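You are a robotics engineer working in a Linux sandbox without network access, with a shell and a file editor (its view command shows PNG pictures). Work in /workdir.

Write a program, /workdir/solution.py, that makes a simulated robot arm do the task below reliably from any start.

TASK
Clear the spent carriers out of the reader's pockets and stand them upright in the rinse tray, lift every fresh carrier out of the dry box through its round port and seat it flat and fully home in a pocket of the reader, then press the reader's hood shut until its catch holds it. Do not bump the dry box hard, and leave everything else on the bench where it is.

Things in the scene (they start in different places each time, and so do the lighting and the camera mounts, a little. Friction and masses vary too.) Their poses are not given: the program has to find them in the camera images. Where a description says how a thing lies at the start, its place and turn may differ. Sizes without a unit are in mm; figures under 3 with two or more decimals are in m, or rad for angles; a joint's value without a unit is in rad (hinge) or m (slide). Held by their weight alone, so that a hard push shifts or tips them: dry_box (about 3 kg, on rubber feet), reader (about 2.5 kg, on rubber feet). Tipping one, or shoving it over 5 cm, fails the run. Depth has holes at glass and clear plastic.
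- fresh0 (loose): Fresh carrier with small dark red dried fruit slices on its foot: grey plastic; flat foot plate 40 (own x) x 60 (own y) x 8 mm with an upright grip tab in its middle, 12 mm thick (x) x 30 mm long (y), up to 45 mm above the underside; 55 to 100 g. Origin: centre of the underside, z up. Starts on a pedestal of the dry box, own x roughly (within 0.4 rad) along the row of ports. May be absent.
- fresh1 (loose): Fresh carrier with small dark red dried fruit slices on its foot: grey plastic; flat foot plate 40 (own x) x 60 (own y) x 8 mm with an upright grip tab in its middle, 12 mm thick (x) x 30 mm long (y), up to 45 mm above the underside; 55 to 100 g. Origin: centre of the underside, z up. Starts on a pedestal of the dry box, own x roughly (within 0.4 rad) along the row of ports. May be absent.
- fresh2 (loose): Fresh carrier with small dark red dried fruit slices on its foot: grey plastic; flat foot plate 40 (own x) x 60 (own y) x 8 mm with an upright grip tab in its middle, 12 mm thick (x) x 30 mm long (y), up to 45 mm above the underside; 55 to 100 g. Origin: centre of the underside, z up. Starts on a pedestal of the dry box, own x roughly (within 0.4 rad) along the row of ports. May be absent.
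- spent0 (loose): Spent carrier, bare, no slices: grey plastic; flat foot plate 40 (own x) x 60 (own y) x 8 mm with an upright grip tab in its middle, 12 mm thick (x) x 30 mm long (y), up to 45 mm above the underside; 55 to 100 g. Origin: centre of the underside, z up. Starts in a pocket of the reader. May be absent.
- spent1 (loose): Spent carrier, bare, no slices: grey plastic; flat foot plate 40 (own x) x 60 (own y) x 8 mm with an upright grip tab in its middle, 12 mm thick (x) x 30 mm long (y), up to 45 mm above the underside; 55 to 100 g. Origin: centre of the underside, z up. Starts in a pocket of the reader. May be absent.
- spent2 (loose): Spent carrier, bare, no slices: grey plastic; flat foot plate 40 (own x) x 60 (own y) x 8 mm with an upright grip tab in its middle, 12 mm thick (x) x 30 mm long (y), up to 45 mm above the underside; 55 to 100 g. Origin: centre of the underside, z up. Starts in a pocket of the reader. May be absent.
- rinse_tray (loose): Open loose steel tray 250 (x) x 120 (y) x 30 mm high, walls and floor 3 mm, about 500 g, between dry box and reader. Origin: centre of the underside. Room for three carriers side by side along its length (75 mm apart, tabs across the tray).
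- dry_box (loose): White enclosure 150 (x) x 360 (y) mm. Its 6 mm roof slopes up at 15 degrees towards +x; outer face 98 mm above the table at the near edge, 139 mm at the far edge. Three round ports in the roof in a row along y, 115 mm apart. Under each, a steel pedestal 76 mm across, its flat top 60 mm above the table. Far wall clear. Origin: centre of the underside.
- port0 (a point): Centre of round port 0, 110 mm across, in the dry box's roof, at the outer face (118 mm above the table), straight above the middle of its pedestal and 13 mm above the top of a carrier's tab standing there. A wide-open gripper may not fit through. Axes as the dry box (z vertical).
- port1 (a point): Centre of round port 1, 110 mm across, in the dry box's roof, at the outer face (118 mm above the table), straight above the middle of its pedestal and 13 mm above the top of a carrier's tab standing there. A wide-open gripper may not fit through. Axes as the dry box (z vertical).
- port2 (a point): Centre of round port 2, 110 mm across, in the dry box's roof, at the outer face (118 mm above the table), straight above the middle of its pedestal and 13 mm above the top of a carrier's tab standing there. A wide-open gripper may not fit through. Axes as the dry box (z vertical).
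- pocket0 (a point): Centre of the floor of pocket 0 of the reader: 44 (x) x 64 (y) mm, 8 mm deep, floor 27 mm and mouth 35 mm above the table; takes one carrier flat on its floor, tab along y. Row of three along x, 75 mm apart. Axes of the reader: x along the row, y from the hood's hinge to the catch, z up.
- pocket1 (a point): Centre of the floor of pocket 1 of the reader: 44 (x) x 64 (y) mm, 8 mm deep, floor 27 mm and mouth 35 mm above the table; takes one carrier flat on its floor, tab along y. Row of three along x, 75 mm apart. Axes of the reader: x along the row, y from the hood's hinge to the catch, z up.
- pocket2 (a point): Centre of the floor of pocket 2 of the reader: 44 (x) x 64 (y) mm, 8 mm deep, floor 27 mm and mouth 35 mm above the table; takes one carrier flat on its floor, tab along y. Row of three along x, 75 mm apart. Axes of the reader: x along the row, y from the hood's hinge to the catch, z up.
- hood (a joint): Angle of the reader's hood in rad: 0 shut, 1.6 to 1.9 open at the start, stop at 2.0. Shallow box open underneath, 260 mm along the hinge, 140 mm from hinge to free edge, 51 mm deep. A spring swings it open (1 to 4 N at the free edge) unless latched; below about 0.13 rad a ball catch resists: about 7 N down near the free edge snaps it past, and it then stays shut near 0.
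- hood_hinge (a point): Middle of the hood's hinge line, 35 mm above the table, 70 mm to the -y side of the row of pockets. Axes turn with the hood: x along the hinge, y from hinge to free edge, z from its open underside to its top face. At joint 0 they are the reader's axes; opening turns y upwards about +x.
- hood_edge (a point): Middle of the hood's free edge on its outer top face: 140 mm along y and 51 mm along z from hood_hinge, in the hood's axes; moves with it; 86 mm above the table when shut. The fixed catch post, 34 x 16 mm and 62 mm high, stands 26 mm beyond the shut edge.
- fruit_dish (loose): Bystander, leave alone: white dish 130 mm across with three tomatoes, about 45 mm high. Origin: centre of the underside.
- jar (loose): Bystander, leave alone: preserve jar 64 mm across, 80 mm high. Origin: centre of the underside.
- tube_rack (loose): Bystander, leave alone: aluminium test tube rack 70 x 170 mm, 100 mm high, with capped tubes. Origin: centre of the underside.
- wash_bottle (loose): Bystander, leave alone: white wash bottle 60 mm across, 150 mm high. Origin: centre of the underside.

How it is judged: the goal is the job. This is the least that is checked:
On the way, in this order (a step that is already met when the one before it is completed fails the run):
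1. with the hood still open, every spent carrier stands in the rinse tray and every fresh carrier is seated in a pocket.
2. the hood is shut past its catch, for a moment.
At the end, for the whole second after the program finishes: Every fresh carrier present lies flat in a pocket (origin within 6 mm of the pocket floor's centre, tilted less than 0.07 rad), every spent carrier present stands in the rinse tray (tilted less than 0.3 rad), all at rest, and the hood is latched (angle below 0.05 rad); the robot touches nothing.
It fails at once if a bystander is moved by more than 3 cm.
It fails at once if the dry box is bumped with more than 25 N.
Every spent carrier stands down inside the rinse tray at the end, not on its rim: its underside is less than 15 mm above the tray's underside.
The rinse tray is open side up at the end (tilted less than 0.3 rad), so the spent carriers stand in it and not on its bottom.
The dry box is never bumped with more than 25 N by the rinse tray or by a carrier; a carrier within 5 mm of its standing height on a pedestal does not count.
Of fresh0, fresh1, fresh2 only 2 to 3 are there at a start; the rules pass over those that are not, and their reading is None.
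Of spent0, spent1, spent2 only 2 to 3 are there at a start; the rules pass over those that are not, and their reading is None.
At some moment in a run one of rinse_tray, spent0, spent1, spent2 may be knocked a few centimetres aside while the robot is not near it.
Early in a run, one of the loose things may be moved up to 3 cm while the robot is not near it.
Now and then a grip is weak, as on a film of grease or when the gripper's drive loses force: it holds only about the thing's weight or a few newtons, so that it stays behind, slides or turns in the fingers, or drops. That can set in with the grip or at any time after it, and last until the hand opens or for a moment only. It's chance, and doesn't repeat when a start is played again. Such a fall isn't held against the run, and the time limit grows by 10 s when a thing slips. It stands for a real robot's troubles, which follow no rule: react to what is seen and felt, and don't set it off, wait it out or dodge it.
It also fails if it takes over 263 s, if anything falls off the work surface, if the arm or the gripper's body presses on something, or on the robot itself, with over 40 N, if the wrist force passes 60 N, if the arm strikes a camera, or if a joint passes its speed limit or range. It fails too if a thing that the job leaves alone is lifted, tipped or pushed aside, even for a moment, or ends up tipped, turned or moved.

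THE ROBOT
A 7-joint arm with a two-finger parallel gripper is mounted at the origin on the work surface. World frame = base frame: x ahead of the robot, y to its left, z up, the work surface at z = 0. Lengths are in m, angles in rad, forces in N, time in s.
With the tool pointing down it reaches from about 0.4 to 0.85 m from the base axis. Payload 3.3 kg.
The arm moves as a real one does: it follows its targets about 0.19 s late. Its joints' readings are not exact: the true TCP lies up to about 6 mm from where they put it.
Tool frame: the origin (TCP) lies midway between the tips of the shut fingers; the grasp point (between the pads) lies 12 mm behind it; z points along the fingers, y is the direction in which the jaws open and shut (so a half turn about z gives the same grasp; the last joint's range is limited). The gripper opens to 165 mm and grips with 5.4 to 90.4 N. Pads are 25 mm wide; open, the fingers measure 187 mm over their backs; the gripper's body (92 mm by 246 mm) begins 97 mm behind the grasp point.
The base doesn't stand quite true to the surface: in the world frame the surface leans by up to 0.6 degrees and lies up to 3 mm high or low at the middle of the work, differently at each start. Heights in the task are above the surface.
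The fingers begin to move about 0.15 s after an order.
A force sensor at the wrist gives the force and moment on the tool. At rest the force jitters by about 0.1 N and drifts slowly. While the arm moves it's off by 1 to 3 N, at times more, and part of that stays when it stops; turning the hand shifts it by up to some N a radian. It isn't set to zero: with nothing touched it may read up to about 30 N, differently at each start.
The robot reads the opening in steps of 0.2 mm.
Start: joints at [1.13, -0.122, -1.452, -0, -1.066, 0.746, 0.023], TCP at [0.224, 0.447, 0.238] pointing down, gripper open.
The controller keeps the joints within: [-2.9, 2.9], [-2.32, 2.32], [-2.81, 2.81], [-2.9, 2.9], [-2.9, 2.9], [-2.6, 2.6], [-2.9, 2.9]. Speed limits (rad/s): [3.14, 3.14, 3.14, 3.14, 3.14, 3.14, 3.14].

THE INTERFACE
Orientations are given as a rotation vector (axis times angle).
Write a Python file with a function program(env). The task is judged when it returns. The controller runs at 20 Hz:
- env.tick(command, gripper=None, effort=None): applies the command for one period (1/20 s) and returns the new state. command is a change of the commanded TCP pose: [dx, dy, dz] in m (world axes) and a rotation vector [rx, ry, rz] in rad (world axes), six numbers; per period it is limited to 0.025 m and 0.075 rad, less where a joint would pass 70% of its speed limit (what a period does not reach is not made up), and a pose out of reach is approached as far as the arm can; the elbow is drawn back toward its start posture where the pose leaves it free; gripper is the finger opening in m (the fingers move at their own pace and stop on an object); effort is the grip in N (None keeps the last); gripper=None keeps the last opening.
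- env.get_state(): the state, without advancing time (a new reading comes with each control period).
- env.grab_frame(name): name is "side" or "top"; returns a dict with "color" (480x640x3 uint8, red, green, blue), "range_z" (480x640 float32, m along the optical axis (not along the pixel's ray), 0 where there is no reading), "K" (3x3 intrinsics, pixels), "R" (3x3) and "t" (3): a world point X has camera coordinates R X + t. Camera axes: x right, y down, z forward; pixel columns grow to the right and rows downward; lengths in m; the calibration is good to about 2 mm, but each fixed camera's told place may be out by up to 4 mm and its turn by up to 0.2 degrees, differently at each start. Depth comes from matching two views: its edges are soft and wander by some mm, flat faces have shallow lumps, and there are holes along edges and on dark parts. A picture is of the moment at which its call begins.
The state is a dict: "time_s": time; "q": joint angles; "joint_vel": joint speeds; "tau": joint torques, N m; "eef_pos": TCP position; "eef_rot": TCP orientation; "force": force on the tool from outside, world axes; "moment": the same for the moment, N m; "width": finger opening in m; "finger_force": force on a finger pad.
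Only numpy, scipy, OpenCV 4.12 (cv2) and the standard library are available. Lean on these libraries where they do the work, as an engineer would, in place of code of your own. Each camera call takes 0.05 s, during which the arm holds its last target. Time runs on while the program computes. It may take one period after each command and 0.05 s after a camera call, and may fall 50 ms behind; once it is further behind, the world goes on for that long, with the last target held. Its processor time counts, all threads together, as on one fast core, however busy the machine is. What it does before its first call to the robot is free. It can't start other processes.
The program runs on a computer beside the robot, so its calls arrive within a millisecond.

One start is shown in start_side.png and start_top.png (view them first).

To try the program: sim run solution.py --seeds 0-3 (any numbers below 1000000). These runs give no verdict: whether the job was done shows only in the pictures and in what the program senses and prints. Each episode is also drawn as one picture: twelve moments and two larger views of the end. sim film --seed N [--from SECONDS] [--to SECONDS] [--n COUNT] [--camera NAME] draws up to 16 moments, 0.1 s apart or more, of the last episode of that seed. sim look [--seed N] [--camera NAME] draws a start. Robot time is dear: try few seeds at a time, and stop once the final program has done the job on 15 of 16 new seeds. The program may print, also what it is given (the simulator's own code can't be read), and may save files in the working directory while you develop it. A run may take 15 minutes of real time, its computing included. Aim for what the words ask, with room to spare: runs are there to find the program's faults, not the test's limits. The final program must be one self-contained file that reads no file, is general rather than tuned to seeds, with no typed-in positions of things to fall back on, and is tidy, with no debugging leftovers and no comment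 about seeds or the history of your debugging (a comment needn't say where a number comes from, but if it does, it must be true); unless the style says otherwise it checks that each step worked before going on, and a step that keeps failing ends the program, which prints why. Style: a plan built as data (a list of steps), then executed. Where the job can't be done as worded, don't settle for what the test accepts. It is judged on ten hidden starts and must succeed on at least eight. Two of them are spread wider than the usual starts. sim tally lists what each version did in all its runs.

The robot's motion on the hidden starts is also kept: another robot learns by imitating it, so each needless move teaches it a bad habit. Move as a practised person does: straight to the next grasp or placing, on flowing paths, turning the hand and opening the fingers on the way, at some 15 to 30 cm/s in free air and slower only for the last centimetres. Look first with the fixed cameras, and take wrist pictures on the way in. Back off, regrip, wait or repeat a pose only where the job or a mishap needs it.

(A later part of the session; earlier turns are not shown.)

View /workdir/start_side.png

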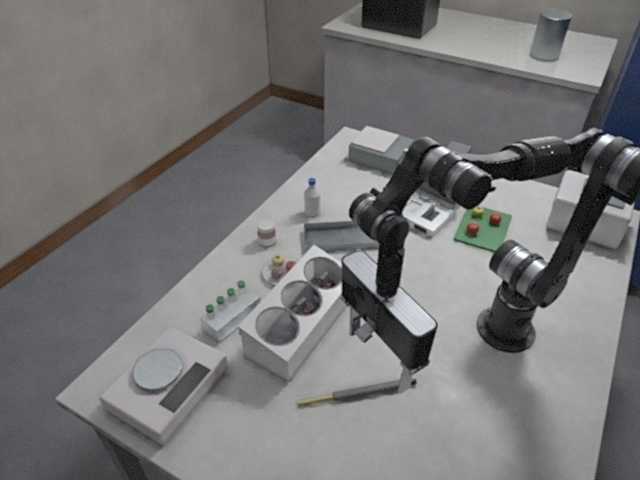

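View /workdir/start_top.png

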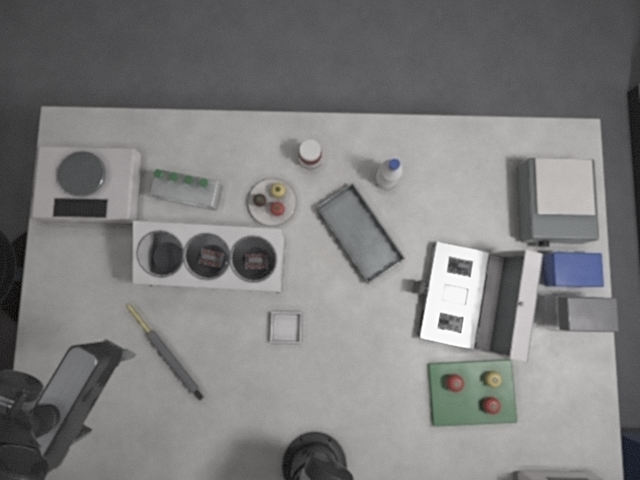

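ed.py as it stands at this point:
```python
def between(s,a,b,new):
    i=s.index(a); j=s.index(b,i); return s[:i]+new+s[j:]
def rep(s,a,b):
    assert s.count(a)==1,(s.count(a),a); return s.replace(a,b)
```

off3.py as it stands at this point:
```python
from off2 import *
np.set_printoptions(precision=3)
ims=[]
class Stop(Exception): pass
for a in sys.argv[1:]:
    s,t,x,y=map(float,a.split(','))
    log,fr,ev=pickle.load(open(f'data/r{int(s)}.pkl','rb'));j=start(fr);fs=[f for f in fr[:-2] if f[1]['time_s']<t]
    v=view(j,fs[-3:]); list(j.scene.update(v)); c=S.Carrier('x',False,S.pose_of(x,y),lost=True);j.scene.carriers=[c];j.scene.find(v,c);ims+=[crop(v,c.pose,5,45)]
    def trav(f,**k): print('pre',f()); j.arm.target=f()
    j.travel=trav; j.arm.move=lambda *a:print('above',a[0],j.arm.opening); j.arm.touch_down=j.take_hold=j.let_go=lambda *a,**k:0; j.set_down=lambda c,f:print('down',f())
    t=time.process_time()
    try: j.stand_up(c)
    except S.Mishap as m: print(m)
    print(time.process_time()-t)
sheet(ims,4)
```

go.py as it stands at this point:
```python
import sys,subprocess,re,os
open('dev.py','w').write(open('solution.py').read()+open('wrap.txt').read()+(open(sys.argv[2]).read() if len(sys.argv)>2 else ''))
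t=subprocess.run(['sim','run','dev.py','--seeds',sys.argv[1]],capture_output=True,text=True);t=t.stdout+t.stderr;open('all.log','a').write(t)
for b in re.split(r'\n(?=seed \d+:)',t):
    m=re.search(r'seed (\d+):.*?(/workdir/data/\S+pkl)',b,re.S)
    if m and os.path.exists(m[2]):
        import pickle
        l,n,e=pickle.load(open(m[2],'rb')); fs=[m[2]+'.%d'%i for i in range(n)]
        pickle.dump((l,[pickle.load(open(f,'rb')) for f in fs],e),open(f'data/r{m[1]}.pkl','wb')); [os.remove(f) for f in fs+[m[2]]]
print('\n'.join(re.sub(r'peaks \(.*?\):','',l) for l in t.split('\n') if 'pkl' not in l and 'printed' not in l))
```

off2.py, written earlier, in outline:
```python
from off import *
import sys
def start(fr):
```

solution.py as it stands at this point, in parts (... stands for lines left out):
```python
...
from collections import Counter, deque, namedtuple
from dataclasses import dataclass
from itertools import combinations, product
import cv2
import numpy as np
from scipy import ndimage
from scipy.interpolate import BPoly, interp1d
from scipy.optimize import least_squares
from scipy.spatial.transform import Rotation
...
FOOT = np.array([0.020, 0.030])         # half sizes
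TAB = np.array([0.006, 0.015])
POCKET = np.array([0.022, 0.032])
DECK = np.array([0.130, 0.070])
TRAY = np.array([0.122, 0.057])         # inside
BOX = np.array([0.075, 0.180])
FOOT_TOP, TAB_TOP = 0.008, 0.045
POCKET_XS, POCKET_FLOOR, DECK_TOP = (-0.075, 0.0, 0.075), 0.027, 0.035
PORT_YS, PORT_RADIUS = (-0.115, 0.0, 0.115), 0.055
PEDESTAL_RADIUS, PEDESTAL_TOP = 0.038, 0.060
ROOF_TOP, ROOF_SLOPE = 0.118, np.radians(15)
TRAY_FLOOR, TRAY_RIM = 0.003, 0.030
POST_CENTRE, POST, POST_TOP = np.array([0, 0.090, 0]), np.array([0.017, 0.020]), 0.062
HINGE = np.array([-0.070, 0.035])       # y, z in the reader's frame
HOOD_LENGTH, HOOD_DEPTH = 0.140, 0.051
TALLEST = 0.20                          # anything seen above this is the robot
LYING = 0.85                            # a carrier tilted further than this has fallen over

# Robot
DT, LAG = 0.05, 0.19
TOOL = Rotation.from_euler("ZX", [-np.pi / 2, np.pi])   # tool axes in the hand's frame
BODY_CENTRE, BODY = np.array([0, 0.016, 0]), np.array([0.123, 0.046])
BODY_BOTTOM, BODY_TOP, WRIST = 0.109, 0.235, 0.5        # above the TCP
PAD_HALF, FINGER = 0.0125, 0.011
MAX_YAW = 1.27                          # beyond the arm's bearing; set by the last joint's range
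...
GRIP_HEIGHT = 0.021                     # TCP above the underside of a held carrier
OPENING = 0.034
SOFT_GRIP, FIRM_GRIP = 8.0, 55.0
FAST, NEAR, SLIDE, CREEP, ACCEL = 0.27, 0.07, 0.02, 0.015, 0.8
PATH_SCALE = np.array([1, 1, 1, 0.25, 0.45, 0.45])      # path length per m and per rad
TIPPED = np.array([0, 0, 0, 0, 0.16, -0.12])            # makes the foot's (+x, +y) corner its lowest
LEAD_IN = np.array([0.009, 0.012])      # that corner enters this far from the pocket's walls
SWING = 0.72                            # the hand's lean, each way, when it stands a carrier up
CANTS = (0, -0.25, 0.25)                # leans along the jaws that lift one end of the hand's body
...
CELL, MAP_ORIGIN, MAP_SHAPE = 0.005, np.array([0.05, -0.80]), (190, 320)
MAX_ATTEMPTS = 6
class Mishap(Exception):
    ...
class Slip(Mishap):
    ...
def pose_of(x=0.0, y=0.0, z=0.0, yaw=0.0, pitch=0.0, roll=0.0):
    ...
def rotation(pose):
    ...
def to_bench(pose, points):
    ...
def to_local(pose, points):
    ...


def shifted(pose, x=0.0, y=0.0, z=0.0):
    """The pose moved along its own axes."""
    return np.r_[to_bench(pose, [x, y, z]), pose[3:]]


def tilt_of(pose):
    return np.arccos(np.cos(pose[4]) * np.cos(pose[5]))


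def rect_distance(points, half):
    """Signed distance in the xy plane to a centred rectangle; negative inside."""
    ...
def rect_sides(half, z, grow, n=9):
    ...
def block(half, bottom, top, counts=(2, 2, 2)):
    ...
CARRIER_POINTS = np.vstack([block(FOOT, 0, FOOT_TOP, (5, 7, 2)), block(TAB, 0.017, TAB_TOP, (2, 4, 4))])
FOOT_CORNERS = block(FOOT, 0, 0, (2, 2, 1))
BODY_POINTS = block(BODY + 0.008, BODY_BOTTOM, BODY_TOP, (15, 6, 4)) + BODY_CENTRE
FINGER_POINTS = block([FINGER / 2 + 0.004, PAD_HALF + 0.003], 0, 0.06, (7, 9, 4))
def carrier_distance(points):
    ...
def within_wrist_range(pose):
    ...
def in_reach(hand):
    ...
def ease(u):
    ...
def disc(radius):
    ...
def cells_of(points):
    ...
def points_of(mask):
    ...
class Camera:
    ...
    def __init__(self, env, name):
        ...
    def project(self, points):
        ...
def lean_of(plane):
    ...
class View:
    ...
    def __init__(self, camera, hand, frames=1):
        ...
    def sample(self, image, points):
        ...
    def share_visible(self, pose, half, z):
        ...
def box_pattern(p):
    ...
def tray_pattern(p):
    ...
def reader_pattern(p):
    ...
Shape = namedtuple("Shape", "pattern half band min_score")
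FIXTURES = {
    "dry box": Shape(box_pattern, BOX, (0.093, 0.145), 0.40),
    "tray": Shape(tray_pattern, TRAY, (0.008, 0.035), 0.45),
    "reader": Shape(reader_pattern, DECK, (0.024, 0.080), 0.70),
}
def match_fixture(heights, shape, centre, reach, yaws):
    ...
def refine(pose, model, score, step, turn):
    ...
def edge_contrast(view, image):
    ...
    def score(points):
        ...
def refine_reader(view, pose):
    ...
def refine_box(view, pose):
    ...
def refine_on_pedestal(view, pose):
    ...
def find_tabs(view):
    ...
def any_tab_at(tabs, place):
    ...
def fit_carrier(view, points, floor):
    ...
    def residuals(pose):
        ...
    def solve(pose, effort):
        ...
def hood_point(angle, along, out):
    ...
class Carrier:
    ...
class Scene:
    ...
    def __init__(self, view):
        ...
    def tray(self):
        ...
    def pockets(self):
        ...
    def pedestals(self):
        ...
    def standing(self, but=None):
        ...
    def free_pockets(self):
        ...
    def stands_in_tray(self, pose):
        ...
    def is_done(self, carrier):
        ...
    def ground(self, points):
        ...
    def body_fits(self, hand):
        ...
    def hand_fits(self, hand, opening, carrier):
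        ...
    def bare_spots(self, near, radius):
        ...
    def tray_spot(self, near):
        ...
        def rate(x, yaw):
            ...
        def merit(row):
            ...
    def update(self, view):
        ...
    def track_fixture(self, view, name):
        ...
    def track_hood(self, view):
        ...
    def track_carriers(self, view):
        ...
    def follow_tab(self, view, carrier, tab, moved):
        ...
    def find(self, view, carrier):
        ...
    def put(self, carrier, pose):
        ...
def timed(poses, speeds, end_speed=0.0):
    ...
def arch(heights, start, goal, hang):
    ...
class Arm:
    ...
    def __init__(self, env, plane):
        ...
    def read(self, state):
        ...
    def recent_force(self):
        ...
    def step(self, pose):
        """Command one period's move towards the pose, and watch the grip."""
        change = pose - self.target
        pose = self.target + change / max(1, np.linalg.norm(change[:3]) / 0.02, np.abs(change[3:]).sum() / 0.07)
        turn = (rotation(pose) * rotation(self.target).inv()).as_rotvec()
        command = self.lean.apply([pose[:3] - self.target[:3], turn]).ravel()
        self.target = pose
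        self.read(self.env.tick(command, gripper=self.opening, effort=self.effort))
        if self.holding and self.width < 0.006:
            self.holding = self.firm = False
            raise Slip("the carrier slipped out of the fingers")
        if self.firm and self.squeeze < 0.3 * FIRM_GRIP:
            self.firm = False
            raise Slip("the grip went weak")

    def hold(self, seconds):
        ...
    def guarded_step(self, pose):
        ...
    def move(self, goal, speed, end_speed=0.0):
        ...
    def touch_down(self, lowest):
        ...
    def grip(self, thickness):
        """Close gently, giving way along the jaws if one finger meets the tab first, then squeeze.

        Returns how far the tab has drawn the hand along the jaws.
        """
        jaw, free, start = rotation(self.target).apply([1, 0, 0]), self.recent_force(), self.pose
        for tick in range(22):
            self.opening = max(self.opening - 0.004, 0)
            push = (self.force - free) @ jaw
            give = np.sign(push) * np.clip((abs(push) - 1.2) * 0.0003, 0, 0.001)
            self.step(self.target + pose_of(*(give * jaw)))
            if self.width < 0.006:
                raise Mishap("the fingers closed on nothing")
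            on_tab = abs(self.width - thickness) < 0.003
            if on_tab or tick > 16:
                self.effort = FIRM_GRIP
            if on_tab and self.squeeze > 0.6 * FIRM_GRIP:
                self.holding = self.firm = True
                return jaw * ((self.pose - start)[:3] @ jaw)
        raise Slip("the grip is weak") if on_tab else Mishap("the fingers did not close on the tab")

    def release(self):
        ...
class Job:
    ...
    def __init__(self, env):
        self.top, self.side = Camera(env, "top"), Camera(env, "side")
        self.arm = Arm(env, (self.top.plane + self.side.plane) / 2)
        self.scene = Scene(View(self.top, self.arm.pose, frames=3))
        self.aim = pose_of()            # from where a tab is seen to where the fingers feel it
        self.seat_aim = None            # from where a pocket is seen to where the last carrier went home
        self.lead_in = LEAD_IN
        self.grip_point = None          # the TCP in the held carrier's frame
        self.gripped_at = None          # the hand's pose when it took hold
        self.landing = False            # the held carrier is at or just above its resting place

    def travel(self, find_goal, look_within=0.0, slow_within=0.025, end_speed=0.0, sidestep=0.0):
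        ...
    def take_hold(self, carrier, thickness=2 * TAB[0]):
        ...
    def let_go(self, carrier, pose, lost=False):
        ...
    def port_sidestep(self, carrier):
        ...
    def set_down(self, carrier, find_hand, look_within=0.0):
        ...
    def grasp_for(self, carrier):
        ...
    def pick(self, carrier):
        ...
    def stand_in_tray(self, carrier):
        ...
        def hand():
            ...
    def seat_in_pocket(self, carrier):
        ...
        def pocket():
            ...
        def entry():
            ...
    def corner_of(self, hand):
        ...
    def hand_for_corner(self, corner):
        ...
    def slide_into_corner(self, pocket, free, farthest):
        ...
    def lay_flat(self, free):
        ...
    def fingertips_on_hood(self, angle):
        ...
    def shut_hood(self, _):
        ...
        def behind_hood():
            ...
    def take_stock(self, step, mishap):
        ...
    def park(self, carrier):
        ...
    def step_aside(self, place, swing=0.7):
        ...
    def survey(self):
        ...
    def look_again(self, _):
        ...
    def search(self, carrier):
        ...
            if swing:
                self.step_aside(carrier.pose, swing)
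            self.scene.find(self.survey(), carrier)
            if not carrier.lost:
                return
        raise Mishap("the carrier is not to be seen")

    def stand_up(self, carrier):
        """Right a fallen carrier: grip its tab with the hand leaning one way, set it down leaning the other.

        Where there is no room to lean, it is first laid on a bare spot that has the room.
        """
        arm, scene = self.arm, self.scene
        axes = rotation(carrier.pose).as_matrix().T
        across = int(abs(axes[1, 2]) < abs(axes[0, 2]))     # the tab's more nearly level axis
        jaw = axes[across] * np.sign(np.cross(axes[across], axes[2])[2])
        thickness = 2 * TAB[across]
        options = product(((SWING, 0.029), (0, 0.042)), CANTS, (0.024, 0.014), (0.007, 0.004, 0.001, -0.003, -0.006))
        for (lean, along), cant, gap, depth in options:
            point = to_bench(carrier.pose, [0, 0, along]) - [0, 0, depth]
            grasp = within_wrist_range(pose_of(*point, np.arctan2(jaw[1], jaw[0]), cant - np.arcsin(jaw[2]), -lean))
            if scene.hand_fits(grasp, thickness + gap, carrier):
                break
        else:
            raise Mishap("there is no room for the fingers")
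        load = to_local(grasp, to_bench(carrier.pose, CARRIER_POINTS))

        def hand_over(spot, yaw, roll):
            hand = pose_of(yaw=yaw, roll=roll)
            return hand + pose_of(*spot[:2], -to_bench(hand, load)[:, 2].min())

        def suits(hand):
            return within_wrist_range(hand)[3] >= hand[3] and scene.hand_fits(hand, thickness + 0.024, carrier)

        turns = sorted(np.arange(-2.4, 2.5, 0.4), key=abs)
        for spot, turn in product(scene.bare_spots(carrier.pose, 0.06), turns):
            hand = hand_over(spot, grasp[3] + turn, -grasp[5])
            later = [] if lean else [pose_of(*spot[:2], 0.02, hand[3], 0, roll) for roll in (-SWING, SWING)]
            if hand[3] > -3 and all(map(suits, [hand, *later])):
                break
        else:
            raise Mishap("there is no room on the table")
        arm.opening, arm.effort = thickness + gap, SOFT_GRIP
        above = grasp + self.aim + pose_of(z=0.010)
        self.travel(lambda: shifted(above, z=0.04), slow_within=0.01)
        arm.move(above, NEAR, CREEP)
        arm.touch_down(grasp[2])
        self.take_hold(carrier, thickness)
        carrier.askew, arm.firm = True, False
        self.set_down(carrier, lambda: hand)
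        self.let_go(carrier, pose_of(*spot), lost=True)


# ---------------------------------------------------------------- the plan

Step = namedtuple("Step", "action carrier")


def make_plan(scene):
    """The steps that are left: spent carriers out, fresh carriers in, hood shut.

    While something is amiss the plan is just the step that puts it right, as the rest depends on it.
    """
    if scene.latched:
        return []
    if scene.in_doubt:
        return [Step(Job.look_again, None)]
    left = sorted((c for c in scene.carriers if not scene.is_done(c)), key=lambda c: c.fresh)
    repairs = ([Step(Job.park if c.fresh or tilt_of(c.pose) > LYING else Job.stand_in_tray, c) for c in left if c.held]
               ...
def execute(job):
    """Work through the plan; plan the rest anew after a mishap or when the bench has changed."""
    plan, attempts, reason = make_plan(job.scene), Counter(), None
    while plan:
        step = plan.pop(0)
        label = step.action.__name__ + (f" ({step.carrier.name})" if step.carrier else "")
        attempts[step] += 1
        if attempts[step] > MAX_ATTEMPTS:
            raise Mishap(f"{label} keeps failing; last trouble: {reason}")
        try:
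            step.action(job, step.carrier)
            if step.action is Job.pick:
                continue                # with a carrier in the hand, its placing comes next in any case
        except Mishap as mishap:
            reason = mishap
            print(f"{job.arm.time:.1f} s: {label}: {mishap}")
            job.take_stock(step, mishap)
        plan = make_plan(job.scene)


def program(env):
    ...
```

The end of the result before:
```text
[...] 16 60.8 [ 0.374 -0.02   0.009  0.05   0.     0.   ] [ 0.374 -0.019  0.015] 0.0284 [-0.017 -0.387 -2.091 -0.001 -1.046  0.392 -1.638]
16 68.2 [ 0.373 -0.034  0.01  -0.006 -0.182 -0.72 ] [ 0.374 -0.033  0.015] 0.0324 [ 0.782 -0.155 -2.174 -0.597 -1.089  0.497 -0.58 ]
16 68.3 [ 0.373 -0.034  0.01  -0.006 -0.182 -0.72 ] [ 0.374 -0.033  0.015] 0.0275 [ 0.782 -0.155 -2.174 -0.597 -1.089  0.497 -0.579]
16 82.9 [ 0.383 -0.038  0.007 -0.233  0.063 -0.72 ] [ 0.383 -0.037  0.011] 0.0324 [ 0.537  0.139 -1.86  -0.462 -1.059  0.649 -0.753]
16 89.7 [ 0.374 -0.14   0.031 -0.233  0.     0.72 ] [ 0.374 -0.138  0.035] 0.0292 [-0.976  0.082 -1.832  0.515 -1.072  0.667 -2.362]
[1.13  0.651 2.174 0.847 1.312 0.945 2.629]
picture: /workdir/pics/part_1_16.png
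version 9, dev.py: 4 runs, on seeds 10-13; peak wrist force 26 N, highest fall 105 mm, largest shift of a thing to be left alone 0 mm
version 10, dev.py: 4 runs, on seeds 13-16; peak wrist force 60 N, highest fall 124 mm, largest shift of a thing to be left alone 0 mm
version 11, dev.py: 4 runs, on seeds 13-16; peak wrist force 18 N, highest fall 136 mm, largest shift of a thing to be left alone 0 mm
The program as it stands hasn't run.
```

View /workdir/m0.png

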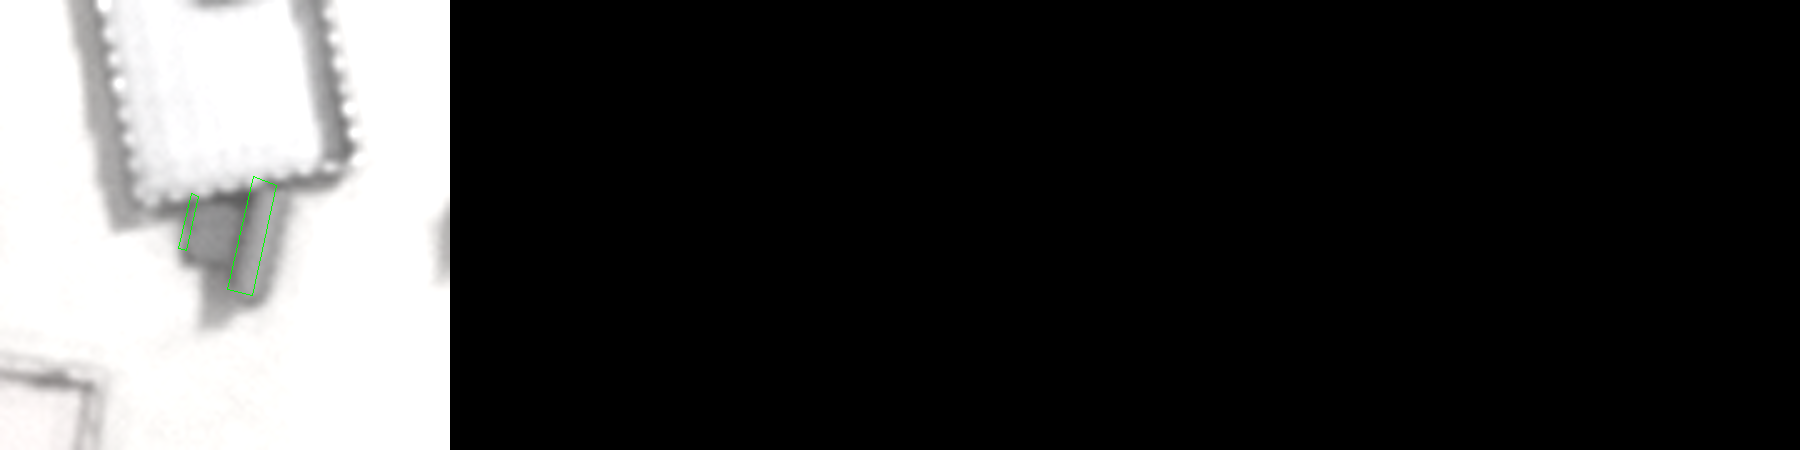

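```bash
cd /workdir; python3 - <<'E'
from ed import *
s=open('solution.py').read()
s=rep(s,"def tilt_of(",'''def compose(pose, local):
    """The bench pose of something whose pose is given in the frame of `pose`."""
    return np.r_[to_bench(pose, local[:3]), (rotation(pose) * rotation(local)).as_euler("ZYX")]


def tilt_of(''')
s=rep(s,'''def compose(pose, local):
    """The bench pose of something whose pose is given in the frame of `pose`."""
    return np.r_[to_bench(pose, local[:3]), (rotation(pose) * rotation(local)).as_euler("ZYX")]
''','''def compose(pose, point, turn):
    """The bench pose of something whose place and rotation are given in the frame of `pose`."""
    return np.r_[to_bench(pose, point), (rotation(pose) * turn).as_euler("ZYX")]
''')
s=rep(s,"LYING = 0.85                            # a carrier tilted further than this has fallen over\n","FALLEN = 0.85                           # a carrier tilted further than this has fallen over\nLYING = 1.94                            # its tilt when it rests on an edge of its foot and its tab\n")
s=s.replace("> LYING","> FALLEN")
s=between(s,"    def stand_up(","# ---------------------------------------------------------------- the plan",'''    def stand_up(self, carrier):
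        """Right a fallen carrier: grip its tab with the hand leaning one way, set it down leaning the other.

        Where there is no room to lean, it is instead laid on a bare spot that has the room.
        """
        arm = self.arm
        grasp, hand, thickness, arm.opening = plan_righting(self.scene, carrier)
        arm.effort = SOFT_GRIP
        above = grasp + self.aim + pose_of(z=0.008)
        self.travel(lambda: shifted(above, z=0.04), slow_within=0.01)
        arm.move(above, NEAR, CREEP)
        arm.touch_down(grasp[2])
        self.take_hold(carrier, thickness)
        carrier.askew, arm.firm = True, False
        self.set_down(carrier, lambda: hand)
        self.let_go(carrier, pose_of(*hand[:2]), lost=True)


def plan_righting(scene, carrier):
    """Choose a grasp on a fallen carrier and where to take it.

    Returns the hand's poses at both ends, the thickness gripped and the opening to come with.
    """
    axes = rotation(carrier.pose).as_matrix().T
    level = int(abs(axes[1, 2]) < abs(axes[0, 2]))      # the foot's more nearly level axis
    x = axes[level] * np.sign(np.cross(axes[level], axes[2])[2])
    # A frame on the carrier: x along that axis, y downwards in the foot, z along the tab.
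    lying = np.r_[carrier.pose[:3], Rotation.from_matrix(np.c_[x, np.cross(axes[2], x), axes[2]]).as_euler("ZYX")]
    Hold = namedtuple("Hold", "point turn thickness")
    leaning = Hold([0, 0.005, 0.031], Rotation.from_euler("x", LYING - SWING), 2 * TAB[level])
    by_tip = Hold([0, 0.005, 0.044], Rotation.from_euler("x", LYING), 2 * TAB[level])
    by_foot = Hold([0, 0.013 - FOOT[1 - level], FOOT_TOP / 2], Rotation.from_euler("XZ", [np.pi / 2] * 2), FOOT_TOP)

    def hand_on(frame, hold):
        return compose(frame, hold.point, hold.turn)

    for cant, hold, gap, lift in product(CANTS, (leaning, by_tip, by_foot), (0.024, 0.016), (0, 0.003, 0.006)):
        plain = hand_on(lying, hold) + pose_of(z=lift, pitch=cant)
        grasp = within_wrist_range(plain)
        if tilt_of(grasp) < 1.2 * SWING and scene.hand_fits(grasp, hold.thickness + gap, carrier):
            break
    else:
        raise Mishap("there is no room for the fingers")

    load = to_local(lying, to_bench(carrier.pose, CARRIER_POINTS))
    for spot, turn in product(scene.bare_spots(carrier.pose, 0.06), sorted(np.arange(-2.4, 2.5, 0.4), key=abs)):
        there = pose_of(*spot, lying[3] + turn, 0, 2 * SWING * (hold is leaning) - LYING)
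        there[2] -= to_bench(there, load)[:, 2].min()
        hand = within_wrist_range(hand_on(there, hold))
        same_way_round = np.cos((hand - hand_on(there, hold) - grasp + plain)[3]) > 0
        later = [] if hold is leaning else [within_wrist_range(hand_on(there, leaning))]
        if same_way_round and all(scene.hand_fits(h + pose_of(z=0.004), 0.065, carrier) for h in [hand, *later]):
            return grasp, hand, hold.thickness, hold.thickness + gap
    raise Mishap("there is no room on the table")


''')
s=s.replace("self.width < 0.006","self.width < 0.005")
s=rep(s,"self.grip_point = None          # the TCP","self.grip_point = np.array([0, 0, GRIP_HEIGHT])     # the TCP")
open('solution.py','w').write(s)
E
python3 off3.py 15,45.2,.41,-.04 14,17.3,.59,.07 13,52.3,.57,-.04 16,50.9,.5,.03 && sed -i 's/_T={False:1,True:1}/_T={False:1,True:1}/; s/az-1.57,-1.2,0/az-1.57,-1.4,0/' tip.txt && python3 go.py 15,17-19 tip.txt
```

```text
   fit 238 1.71 [ 0.41  -0.038  0.02  -1.784  1.206  3.141]
pre [ 0.413 -0.027  0.079 -1.783 -0.115 -0.   ]
above [ 0.412 -0.031  0.039 -1.783 -0.115 -0.   ] 0.024
down [ 0.371 -0.094  0.027 -1.783 -0.369  0.   ]
0.02120249499999982
   fit 195 2.36 [ 0.59   0.073  0.028 -2.123 -0.023  1.972]
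pre [ 0.551  0.085  0.053  1.018 -0.227 -0.032]
above [ 0.557  0.092  0.014  1.018 -0.227 -0.032] 0.036000000000000004
down [0.417 0.101 0.01  1.018 0.    0.   ]
0.03850976399999961
   fit 632 11.9 [ 0.601 -0.027  0.11   1.578 -0.22   1.429]
   fit 94 1.55 [ 0.536  0.007  0.179  1.612  0.492 -3.127]
   fit 263 11.0 [ 0.389  0.086  0.164 -1.918 -0.119  1.31 ]
Traceback (most recent call last):
  File "/workdir/off3.py", line 12, in <module>
    try: j.stand_up(c)
         ~~~~~~~~~~^^^
  File "/workdir/solution.py", line 1068, in stand_up
    grasp, hand, thickness, arm.opening = plan_righting(self.scene, carrier)
                                          ~~~~~~~~~~~~~^^^^^^^^^^^^^^^^^^^^^
  File "/workdir/solution.py", line 1089, in plan_righting
    lying = np.r_[carrier.pose[:3], Rotation.from_matrix(np.c_[x, np.cross(axes[2], x), axes[2]]).as_euler("ZYX")]
                                    ~~~~~~~~~~~~~~~~~~~~^^^^^^^^^^^^^^^^^^^^^^^^^^^^^^^^^^^^^^^^^
  File "scipy/spatial/transform/_rotation.pyx", line 1143, in scipy.spatial.transform._rotation.Rotation.from_matrix
ValueError: Non-positive determinant (left-handed or null coordinate frame) in rotation matrix 0: [[0. 0. 0.]
 [0. 0. 0.]
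 [0. 0. 1.]].
```

```bash
cd /workdir; wc -l solution.py; python3 go.py 15,17-19 tip.txt
```

```text
1169 solution.py
seed 15: ran (86.88 s, 0.98 s of it while the program computed)
   {'wrist_N': 13.1, 'joint_speed': 0.42}
      TIP A [ 0.37 -0.02  0.2  -1.62 -1.2   0.  ]
      14.9 search
       fit 204 2.3 [ 0.27   0.004 -0.001 -1.407 -0.009 -0.003]
      TIP B [ 0.37 -0.02  0.16 -0.05  0.   -1.3 ]
      42.9 search
       fit 329 1.68 [ 0.278 -0.023  0.02  -2.078  1.215 -3.109]
      44.9 stand_up
      56.4 search
       fit 225 2.23 [ 0.372 -0.011 -0.001  1.074  0.019 -0.015]
        dip 3.4 end 2.5
      63.2-68.9 seat aim [-1.3  0.   0. ] seat [1.5 0.2 0. ]
        dip 3.0 end 3.0
      72.8-79.1 seat aim [-1.3  0.   0. ] seat [ 0.5 -1.7  0. ]
        lid 279 0.08541607856750487
    done: carriers swapped and hood latched
seed 17: ran (75.68 s, 1.83 s of it while the program computed)
   {'wrist_N': 8.16, 'joint_speed': 0.28}
      TIP B [ 0.49  0.    0.16  0.    0.   -1.3 ]
      14.9 search
       fit 249 2.18 [ 0.636  0.031  0.02  -0.316  1.199 -3.119]
      17.0 stand_up
      27.1 search
       fit 256 2.14 [ 0.686 -0.042  0.02  -0.704  1.228 -2.987]
      30.1 stand_up
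    35.5 s: stand_up (spent carrier from pocket 0): the fingers closed on nothing
      35.7 search
       fit 272 2.16 [ 0.692 -0.042  0.019 -1.567  1.202  2.799]
      39.0 stand_up
    44.1 s: stand_up (spent carrier from pocket 0): the fingers closed on nothing
      44.3 search
       fit 291 1.97 [ 0.69  -0.051  0.021 -0.859  1.221 -3.109]
      47.2 stand_up
    52.6 s: stand_up (spent carrier from pocket 0): the fingers closed on nothing
      52.9 search
       fit 284 1.88 [ 0.694 -0.052  0.019 -1.226  1.236  3.063]
      56.2 stand_up
      65.8 search
       fit 258 1.79 [ 0.633 -0.119  0.019 -1.002  1.212 -3.07 ]
      68.7 stand_up
    74.0 s: stand_up (spent carrier from pocket 0): the fingers closed on nothing
    stopped: search (spent carrier from pocket 0) keeps failing; last trouble: the fingers closed on nothing
seed 18: ran (61.73 s, 1.77 s of it while the program computed)
   {'wrist_N': 22.28, 'joint_speed': 0.55}
      TIP B [ 0.49 -0.06  0.16 -0.12  0.   -1.3 ]
      14.4 search
       fit 315 1.84 [ 0.51  -0.097  0.02  -1.751  1.218 -3.057]
      16.6 stand_up
    16.6 s: stand_up (spent carrier from pocket 0): there is no room for the fingers
      16.6 search
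       fit 332 1.87 [ 0.509 -0.098  0.019 -1.845  1.255 -3.121]
      16.6 stand_up
    22.9 s: stand_up (spent carrier from pocket 0): the fingers did not close on the tab
      23.1 search
    23.4 s: search (spent carrier from pocket 0): the hand met something on its way
      23.7 search
       fit 317 1.92 [ 0.51  -0.1    0.019  1.163 -1.25  -3.03 ]
      26.2 stand_up
      36.6 search
       fit 291 1.96 [ 0.409 -0.055  0.02   0.369  1.225  3.026]
      39.1 stand_up
      47.1 search
       fit 291 1.63 [ 0.492 -0.06   0.02   0.439  1.174 -3.128]
      49.8 stand_up
    stopped: search (spent carrier from pocket 0) keeps failing; last trouble: the hand met something on its way
seed 19: ran (87.13 s, 0.78 s of it while the program computed)
   {'wrist_N': 10.95, 'joint_speed': 0.41}
      TIP A [ 0.45  0.04  0.2  -1.48 -1.2   0.  ]
      15.4 search
       fit 318 1.84 [ 0.331 -0.093  0.019 -2.561  1.256  2.971]
      17.4 stand_up
      28.5 search
       fit 222 2.07 [ 0.33  -0.174 -0.001 -2.36   0.003 -0.007]
    43.8 s: stand_in_tray (spent carrier from pocket 1): the grip went weak
    58.9 s: seat_in_pocket (fresh carrier from port 1): the grip went weak
        dip 1.8 end 0.8
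      60.7-67.7 seat aim [-6.7  0.   0. ] seat [-5.2  0.6  0. ]
        dip 2.0 end 1.9
      72.3-79.5 seat aim [-6.7  0.   0. ] seat [-4.3  0.6  0. ]
        lid 259 0.08506441116333008
    done: carriers swapped and hood latched
seed 15 drawn, picture: /workdir/pics/film_59_15.png
seed 17 drawn, picture: /workdir/pics/film_59_17.png
seed 18 drawn, picture: /workdir/pics/film_59_18.png
seed 19 drawn, picture: /workdir/pics/film_59_19.png
4 run
```

```bash
cd /workdir; cat > off4.py <<'E'
from off2 import *
np.set_printoptions(precision=3)
ims=[]
for s,near in ((17,(.63,0)),(18,(.5,-.1))):
    log,fr,ev=pickle.load(open(f'data/r{s}.pkl','rb'));j=start(fr);k=6
    while k<len(fr)-4:
        if fr[k+2][1]['time_s']-fr[k][1]['time_s']<.12:
            v=view(j,fr[k:k+3]);list(j.scene.update(v));c=S.Carrier('x',False,S.pose_of(*near),lost=True);j.scene.carriers=[c];j.scene.find(v,c);near=c.pose[:2];ims.append(crop(v,c.pose,5,32));k+=2
        k+=1
    for a,b in zip(log,log[1:]):
        if a[0]['time_s']>17 and ((a[0]['finger_force']>30)!=(b[0]['finger_force']>30) or (a[1]>0)!=(b[1]>0)): print(s,round(a[0]['time_s'],2),a[3],a[0]['eef_pos'],round(a[0]['width'],4),round(b[0]['finger_force']),a[0]['force'].round(1))
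sheet(ims,6)
E
python3 off4.py; grep -c '' solution.py; grep -E '^\s*(def|class) ' solution.py | sort | uniq -d
```

View /workdir/m0.png

```text
   fit 249 2.18 [ 0.636  0.031  0.02  -0.316  1.199 -3.119]
   fit 256 2.14 [ 0.686 -0.042  0.02  -0.705  1.228 -2.989]
   fit 271 2.14 [ 0.692 -0.042  0.019 -1.573  1.2    2.786]
   fit 291 1.97 [ 0.691 -0.051  0.021  2.269 -1.22   3.121]
   fit 284 1.88 [ 0.694 -0.052  0.019 -1.226  1.236  3.063]
   fit 258 1.79 [ 0.633 -0.119  0.019 -1.002  1.212 -3.07 ]
17 22.07 [ 0.603  0.042 -0.005  1.234 -0.008 -0.002] [0.603 0.042 0.003] 0.0324 55 [ 7.  -0.5 -2.5]
17 26.98 [ 0.666 -0.016 -0.007  0.834  0.     0.   ] [ 0.665 -0.016  0.003] 0.0292 0 [6.9 0.4 0.3]
17 35.33 [ 0.673 -0.023  0.007  0.722 -0.052 -0.69 ] [ 0.673 -0.023  0.014] 0.0164 0 [ 7.5 -0.2 -3. ]
17 35.48 [ 0.673 -0.023  0.007  0.722 -0.052 -0.69 ] [ 0.673 -0.023  0.014] 0.0043 1 [ 7.  -0.3 -2.1]
17 43.94 [ 0.682 -0.007  0.002  0.325  0.121  0.02 ] [ 0.682 -0.008  0.01 ] 0.0164 1 [ 7.2  0.8 -2.4]
17 44.09 [ 0.682 -0.007  0.002  0.325  0.121  0.02 ] [ 0.682 -0.008  0.01 ] 0.0047 2 [7.5 2.  3.9]
17 52.5 [ 0.678 -0.032  0.007  0.681 -0.011 -0.7  ] [ 0.678 -0.032  0.015] 0.0164 0 [ 7.4 -0.3 -2.7]
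17 52.65 [ 0.678 -0.032  0.007  0.681 -0.011 -0.7  ] [ 0.678 -0.032  0.015] 0.0043 0 [ 7.3 -0.2 -2.7]
17 60.91 [ 0.682 -0.018 -0.004  0.419  0.026  0.036] [ 0.682 -0.018  0.004] 0.0324 55 [ 7.3  0.8 -2.5]
17 65.71 [ 0.619 -0.087 -0.003  0.419  0.     0.   ] [ 0.619 -0.087  0.003] 0.0288 0 [5.5 0.6 4.4]
17 73.83 [ 0.625 -0.098  0.006  0.502 -0.025 -0.708] [ 0.624 -0.099  0.013] 0.0164 8 [6.3 0.4 0.9]
17 73.97 [ 0.625 -0.098  0.006  0.502 -0.025 -0.708] [ 0.624 -0.099  0.013] 0.0045 3 [ 7.2 -0.1 -0.7]
   fit 311 1.87 [ 0.51  -0.098  0.02  -1.727  1.223 -3.025]
   fit 328 1.89 [ 0.509 -0.098  0.019 -1.774  1.252 -3.079]
   fit 314 1.89 [ 0.51  -0.099  0.02  -1.945  1.248  3.079]
   fit 290 1.98 [ 0.409 -0.055  0.02   0.363  1.221  3.026]
   fit 290 1.64 [ 0.492 -0.06   0.02  -2.695 -1.174  3.122]
18 22.12 [ 0.51  -0.092  0.019 -1.866 -0.066  0.007] [ 0.511 -0.092  0.016] 0.0234 8 [-1.7 -4.1  6.4]
18 22.68 [ 0.51  -0.092  0.019 -1.866 -0.066  0.007] [ 0.511 -0.092  0.016] 0.0234 50 [-1.7 -4.1  6.6]
18 22.88 [ 0.51  -0.092  0.019 -1.866 -0.066  0.007] [ 0.511 -0.092  0.017] 0.0196 50 [-3.1 -4.3 22.5]
18 23.02 [ 0.51  -0.092  0.019 -1.866 -0.066  0.007] [ 0.511 -0.092  0.017] 0.0196 5 [-3.2 -4.2 22.6]
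18 30.39 [ 0.512 -0.095  0.027 -1.861 -0.318 -0.037] [ 0.513 -0.093  0.021] 0.0184 0 [-1.5 -5.6  0. ]
18 30.49 [ 0.512 -0.095  0.027 -1.861 -0.318 -0.037] [ 0.513 -0.094  0.022] 0.0104 56 [-2.2 -6.5  4.8]
18 36.39 [ 0.404 -0.063  0.031  0.527 -0.369  0.   ] [ 0.405 -0.063  0.025] 0.0077 56 [-4.5 -6.9  6.7]
18 36.54 [ 0.404 -0.063  0.031  0.527 -0.369  0.   ] [ 0.405 -0.063  0.025] 0.0077 0 [-4.  -7.   6.8]
18 43.0 [ 0.403 -0.058  0.03   0.492 -0.344 -0.041] [ 0.403 -0.057  0.024] 0.0184 0 [-2.8 -7.1 -0.1]
18 43.1 [ 0.403 -0.058  0.03   0.492 -0.344 -0.041] [ 0.403 -0.057  0.024] 0.0103 56 [-2.8 -6.   2.7]
18 46.9 [ 0.484 -0.063  0.031  0.478 -0.369  0.   ] [ 0.485 -0.062  0.025] 0.0077 56 [-3.7 -6.7  4.4]
18 47.05 [ 0.484 -0.063  0.031  0.478 -0.369  0.   ] [ 0.485 -0.062  0.025] 0.0077 0 [-3.5 -6.9  4. ]
18 53.87 [ 0.486 -0.063  0.031  0.425 -0.396  0.006] [ 0.487 -0.062  0.025] 0.0184 0 [-2.9 -7.  -0.1]
18 53.97 [ 0.486 -0.063  0.031  0.425 -0.396  0.006] [ 0.486 -0.062  0.025] 0.0103 55 [-3.  -7.   0.2]
18 60.02 [ 0.352 -0.194  0.029 -1.973 -0.369  0.   ] [ 0.353 -0.194  0.023] 0.0077 55 [-1.8 -5.4  7.1]
18 60.17 [ 0.352 -0.194  0.029 -1.973 -0.369  0.   ] [ 0.353 -0.194  0.023] 0.0077 0 [-2.  -5.4  6.1]
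1169
```

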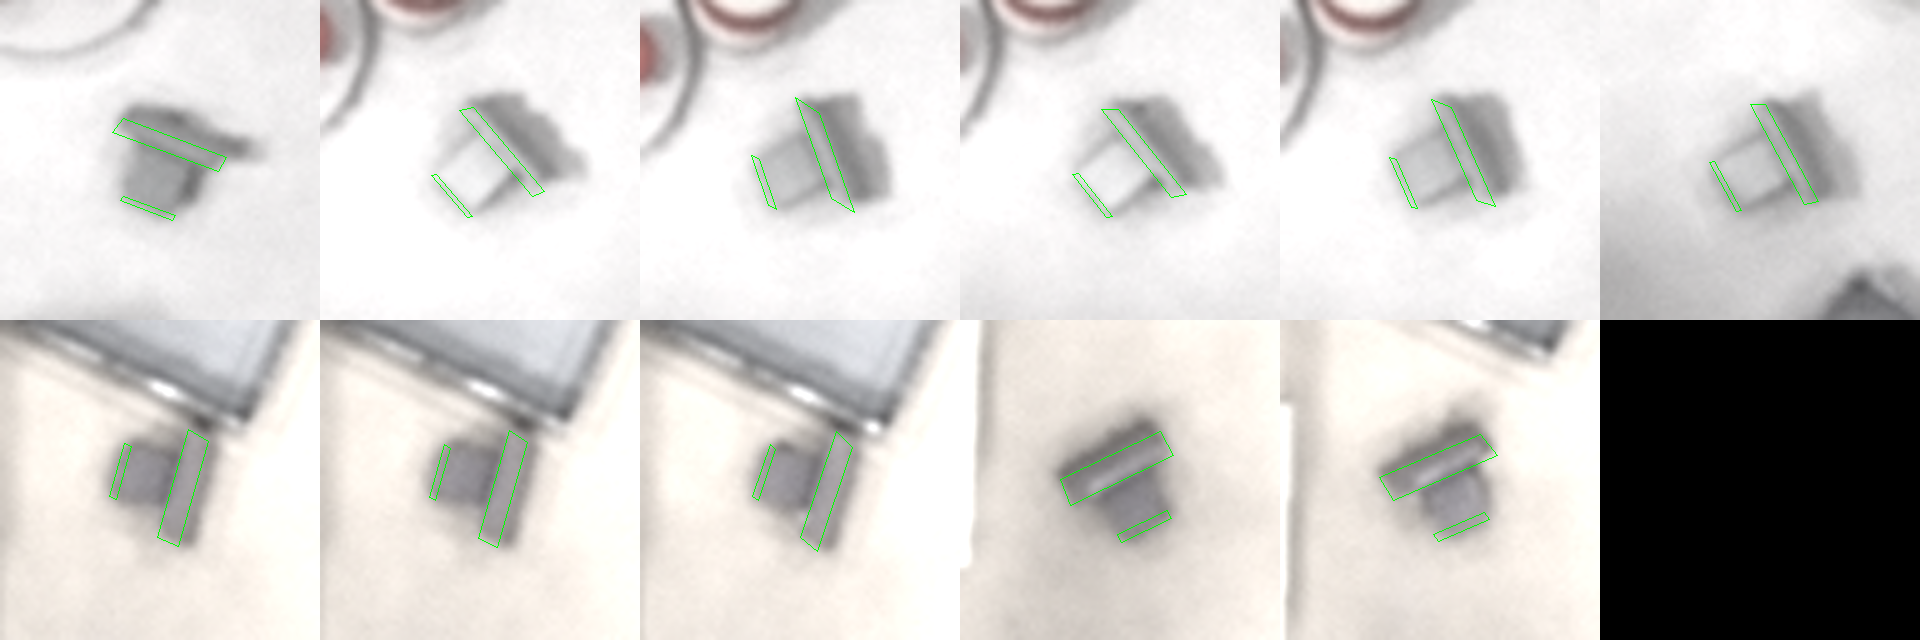

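```bash
cd /workdir; python3 - <<'E'
from ed import *
s=open('solution.py').read()
s=between(s,"    leaning = Hold(","    def hand_on",'''    middle = [0, -0.002, FOOT_TOP / 2]
    leaning = Hold(middle, Rotation.from_euler("x", LYING - SWING), 2 * FOOT[level])
    upright = Hold(middle, Rotation.from_euler("x", LYING), 2 * FOOT[level])
    by_edge = Hold([0, 0.013 - FOOT[1 - level], FOOT_TOP / 2], Rotation.from_euler("XZ", [np.pi / 2] * 2), FOOT_TOP)
    options = [(leaning, 0), (by_edge, 0), *((upright, cant) for cant in CANTS)]

''')
s=rep(s,"for cant, hold, gap, lift in product(CANTS, (leaning, by_tip, by_foot), (0.024, 0.016), (0, 0.003, 0.006)):","for (hold, cant), gap, lift in product(options, (0.024, 0.016), (0, 0.005)):")
s=rep(s,"if tilt_of(grasp) < 1.2 * SWING and","if tilt_of(grasp) < 1.25 * SWING and")
s=between(s,"        later = [] if hold","            return grasp, hand",'''        ahead = [] if hold is leaning else [hand_on(there, leaning) + pose_of(yaw=yaw) for yaw in (-0.12, 0.12)]
        if same_way_round and all(scene.hand_fits(within_wrist_range(h - pose_of(z=0.004)), 2 * FOOT[level] + 0.03, carrier)
                                  for h in [hand, *ahead]):
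''')
s=rep(s,"grip its tab with the hand leaning one way","grip its foot with the hand leaning one way")
s=rep(s,"scene.bare_spots(carrier.pose, 0.06)","scene.bare_spots(carrier.pose, 0.065)")
s=rep(s,"            if step.action is Job.pick:","            if step.action is Job.search:\n                del attempts[step]\n            if step.action is Job.pick:")
s=rep(s,'"the fingers did not close on the tab"','"the fingers did not close on the carrier as expected"')
open('solution.py','w').write(s)
E
python3 off3.py 17,17.2,.63,0 18,16.7,.5,-.1 18,39.3,.41,-.05 18,50,.49,-.06; python3 go.py 17-20 tip.txt
```

```text
   fit 249 2.18 [ 0.636  0.031  0.02  -0.316  1.199 -3.119]
pre [ 0.631  0.033  0.068  1.233 -0.008 -0.002]
above [ 0.632  0.033  0.028  1.233 -0.008 -0.002] 0.08399999999999999
down [ 0.647 -0.057  0.022  0.833  0.    -0.   ]
0.008564910000000037
   fit 299 2.55 [ 0.511 -0.097  0.016 -1.627  1.206 -2.954]
pre [ 0.499 -0.09   0.062 -0.232 -0.316  0.01 ]
above [ 0.512 -0.093  0.024 -0.232 -0.316  0.01 ] 0.08399999999999999
down [ 0.454 -0.161  0.022 -1.832  0.     0.   ]
0.016828100000000124
   fit 290 1.98 [ 0.409 -0.055  0.02   0.363  1.221  3.026]
pre [ 0.391 -0.063  0.071  0.486 -0.347 -0.042]
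above [ 0.403 -0.058  0.033  0.486 -0.347 -0.042] 0.032
down [ 0.352 -0.154  0.027 -1.928 -0.369  0.   ]
0.040964477999999804
   fit 290 1.64 [ 0.492 -0.06   0.02  -2.695 -1.174  3.122]
pre [ 0.472 -0.07   0.07   0.425 -0.397  0.008]
above [ 0.486 -0.063  0.033  0.425 -0.397  0.008] 0.032
down [ 0.352 -0.174  0.027 -1.972 -0.369 -0.   ]
0.07843421100000025
seed 17: ran (94.21 s, 3.21 s of it while the program computed)
   {'wrist_N': 27.2, 'joint_speed': 0.41}
      TIP B [ 0.47  0.02  0.16  0.04  0.   -1.3 ]
      15.0 search
       fit 274 1.94 [ 0.61   0.056  0.02  -0.238  1.222 -2.991]
      17.1 stand_up
      26.7 search
       fit 229 2.29 [ 0.651 -0.019  0.019 -0.421  1.228  3.14 ]
      29.5 stand_up
      42.3 search
       fit 210 1.95 [ 0.712 -0.073 -0.     0.451  0.011 -0.034]
      TIP A [ 0.47  0.02  0.2  -1.53 -1.2   0.  ]
      79.5 search
       fit 293 1.92 [ 0.515  0.074  0.019 -1.732  1.238 -3.101]
      81.6 stand_up
    87.4 s: stand_up (fresh carrier from port 0): the fingers did not close on the carrier as expected
      87.6 search
       fit 292 1.66 [ 0.485  0.083  0.02  -2.337  1.219 -3.037]
      90.2 stand_up
    90.2 s: stand_up (fresh carrier from port 0): there is no room for the fingers
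      90.2 search
       fit 276 1.64 [ 0.484  0.084  0.021 -2.303  1.204 -3.044]
      90.2 stand_up
    90.2 s: stand_up (fresh carrier from port 0): there is no room for the fingers
      90.2 search
       fit 282 1.72 [ 0.486  0.083  0.02  -2.353  1.205 -3.112]
      90.2 stand_up
    90.2 s: stand_up (fresh carrier from port 0): there is no room for the fingers
      90.2 search
       fit 287 1.68 [ 0.485  0.084  0.02  -2.381  1.215 -3.094]
      90.2 stand_up
    90.2 s: stand_up (fresh carrier from port 0): there is no room for the fingers
      90.2 search
       fit 289 1.69 [ 0.486  0.083  0.021 -2.45   1.2    3.114]
      90.2 stand_up
    90.2 s: stand_up (fresh carrier from port 0): there is no room for the fingers
      90.2 search
       fit 278 1.77 [ 0.486  0.084  0.02  -2.257  1.216 -2.975]
    stopped: stand_up (fresh carrier from port 0) keeps failing; last trouble: there is no room for the fingers
seed 18: ran (149.11 s, 2.36 s of it while the program computed)
   {'wrist_N': 22.96, 'joint_speed': 0.48}
      TIP B [ 0.49 -0.06  0.16 -0.12  0.   -1.3 ]
      14.4 search
       fit 337 2.01 [ 0.51  -0.099  0.021 -1.903  1.237  3.108]
      16.6 stand_up
      26.7 search
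       fit 343 1.93 [ 0.448 -0.151  0.021  2.728  1.218  3.078]
      29.1 stand_up
      40.9 search
       fit 264 1.95 [ 0.385 -0.101  0.    -2.241 -0.005 -0.014]
    54.9 s: stand_in_tray (spent carrier from pocket 2): the grip went weak
      TIP A [ 0.49 -0.06  0.2  -1.69 -1.2   0.  ]
      74.3 search
       fit 296 2.04 [ 0.497 -0.126  0.02  -0.994  1.198 -3.002]
      76.5 stand_up
    82.8 s: stand_up (fresh carrier from port 1): the fingers did not close on the carrier as expected
      83.0 search
       fit 286 2.18 [ 0.494 -0.125  0.021 -1.268  1.192  3.06 ]
      85.7 stand_up
      97.1 search
       fit 327 1.73 [ 0.387 -0.112  0.021 -0.512 -1.211 -3.045]
      99.4 stand_up
      111.0 search
       fit 258 2.15 [ 0.465 -0.057  0.    -2.392  0.039 -0.006]
    118.6 s: pick (fresh carrier from port 1): the fingers did not close on the carrier as expected
      118.9 search
       fit 256 2.24 [ 0.468 -0.055  0.     0.802 -0.048 -0.01 ]
        dip 1.5 end 1.3
      125.3-131.2 seat aim [-0.3  0.   0. ] seat [2.3 2.9 0. ]
        dip 2.1 end 3.6
      135.2-141.5 seat aim [-0.3  0.   0. ] seat [ 0.9 -1.3  0. ]
        lid 260 0.0818738341331482
    done: carriers swapped and hood latched
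seed 19: ran (99.18 s, 1.28 s of it while the program computed)
   {'wrist_N': 10.99, 'joint_speed': 0.41}
      TIP A [ 0.45  0.04  0.2  -1.48 -1.2   0.  ]
      15.4 search
       fit 318 1.84 [ 0.331 -0.093  0.019 -2.561  1.256  2.971]
      17.4 stand_up
      28.6 search
       fit 238 2.04 [ 0.326 -0.177 -0.001  0.625 -0.004  0.011]
      TIP B [ 0.45  0.04  0.16  0.09  0.   -1.3 ]
      66.8 search
       fit 253 2.31 [ 0.47   0.003  0.016 -2.49   0.024  0.605]
    68.9 s: pick (fresh carrier from port 1): there is no room for the hand
      68.9 search
       fit 248 2.27 [ 0.47   0.003  0.015  0.616 -0.035 -0.571]
        dip 3.4 end 4.7
      74.0-80.0 seat aim [-6.5 -0.   0. ] seat [0.8 1.6 0. ]
        dip 1.4 end 2.0
      84.6-91.5 seat aim [-6.5 -0.   0. ] seat [-4.3 -2.2  0. ]
        lid 244 0.08481818437576294
    done: carriers swapped and hood latched
seed 20: ran (21.33 s, 2.08 s of it while the program computed)
   {'wrist_N': 3.92, 'joint_speed': 0.38}
      TIP A [ 0.35 -0.1   0.2  -1.85 -1.2   0.  ]
      15.1 search
    the tray has moved
       fit 356 2.05 [ 0.237 -0.034  0.02  -2.747 -1.249 -3.022]
      17.0 stand_up
    17.0 s: stand_up (spent carrier from pocket 0): there is no room for the fingers
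      17.0 search
       fit 343 1.9 [ 0.237 -0.034  0.02   0.61   1.242 -3.046]
      17.0 stand_up
    17.0 s: stand_up (spent carrier from pocket 0): there is no room for the fingers
      17.0 search
       fit 359 2.04 [ 0.237 -0.034  0.02   0.636  1.253 -3.066]
      17.0 stand_up
    17.0 s: stand_up (spent carrier from pocket 0): there is no room for the fingers
      17.0 search
       fit 345 1.56 [ 0.238 -0.033  0.02   0.667  1.233 -3.038]
      17.0 stand_up
    17.0 s: stand_up (spent carrier from pocket 0): there is no room for the fingers
      17.0 search
       fit 349 1.9 [ 0.237 -0.034  0.02   0.669  1.241 -3.021]
      17.0 stand_up
    17.0 s: stand_up (spent carrier from pocket 0): there is no room for the fingers
      17.0 search
       fit 368 2.07 [ 0.237 -0.034  0.02   0.625  1.247 -3.056]
      17.0 stand_up
    17.0 s: stand_up (spent carrier from pocket 0): there is no room for the fingers
      17.0 search
       fit 365 2.06 [ 0.237 -0.033  0.02   0.627  1.26  -3.062]
    stopped: stand_up (spent carrier from pocket 0) keeps failing; last trouble: there is no room for the fingers
seed 17 drawn, picture: /workdir/pics/film_63_17.png
seed 18 drawn, picture: /workdir/pics/film_63_18.png
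seed 19 drawn, picture: /workdir/pics/film_63_19.png
seed 20 drawn, picture: /workdir/pics/film_63_20.png
4 run
```

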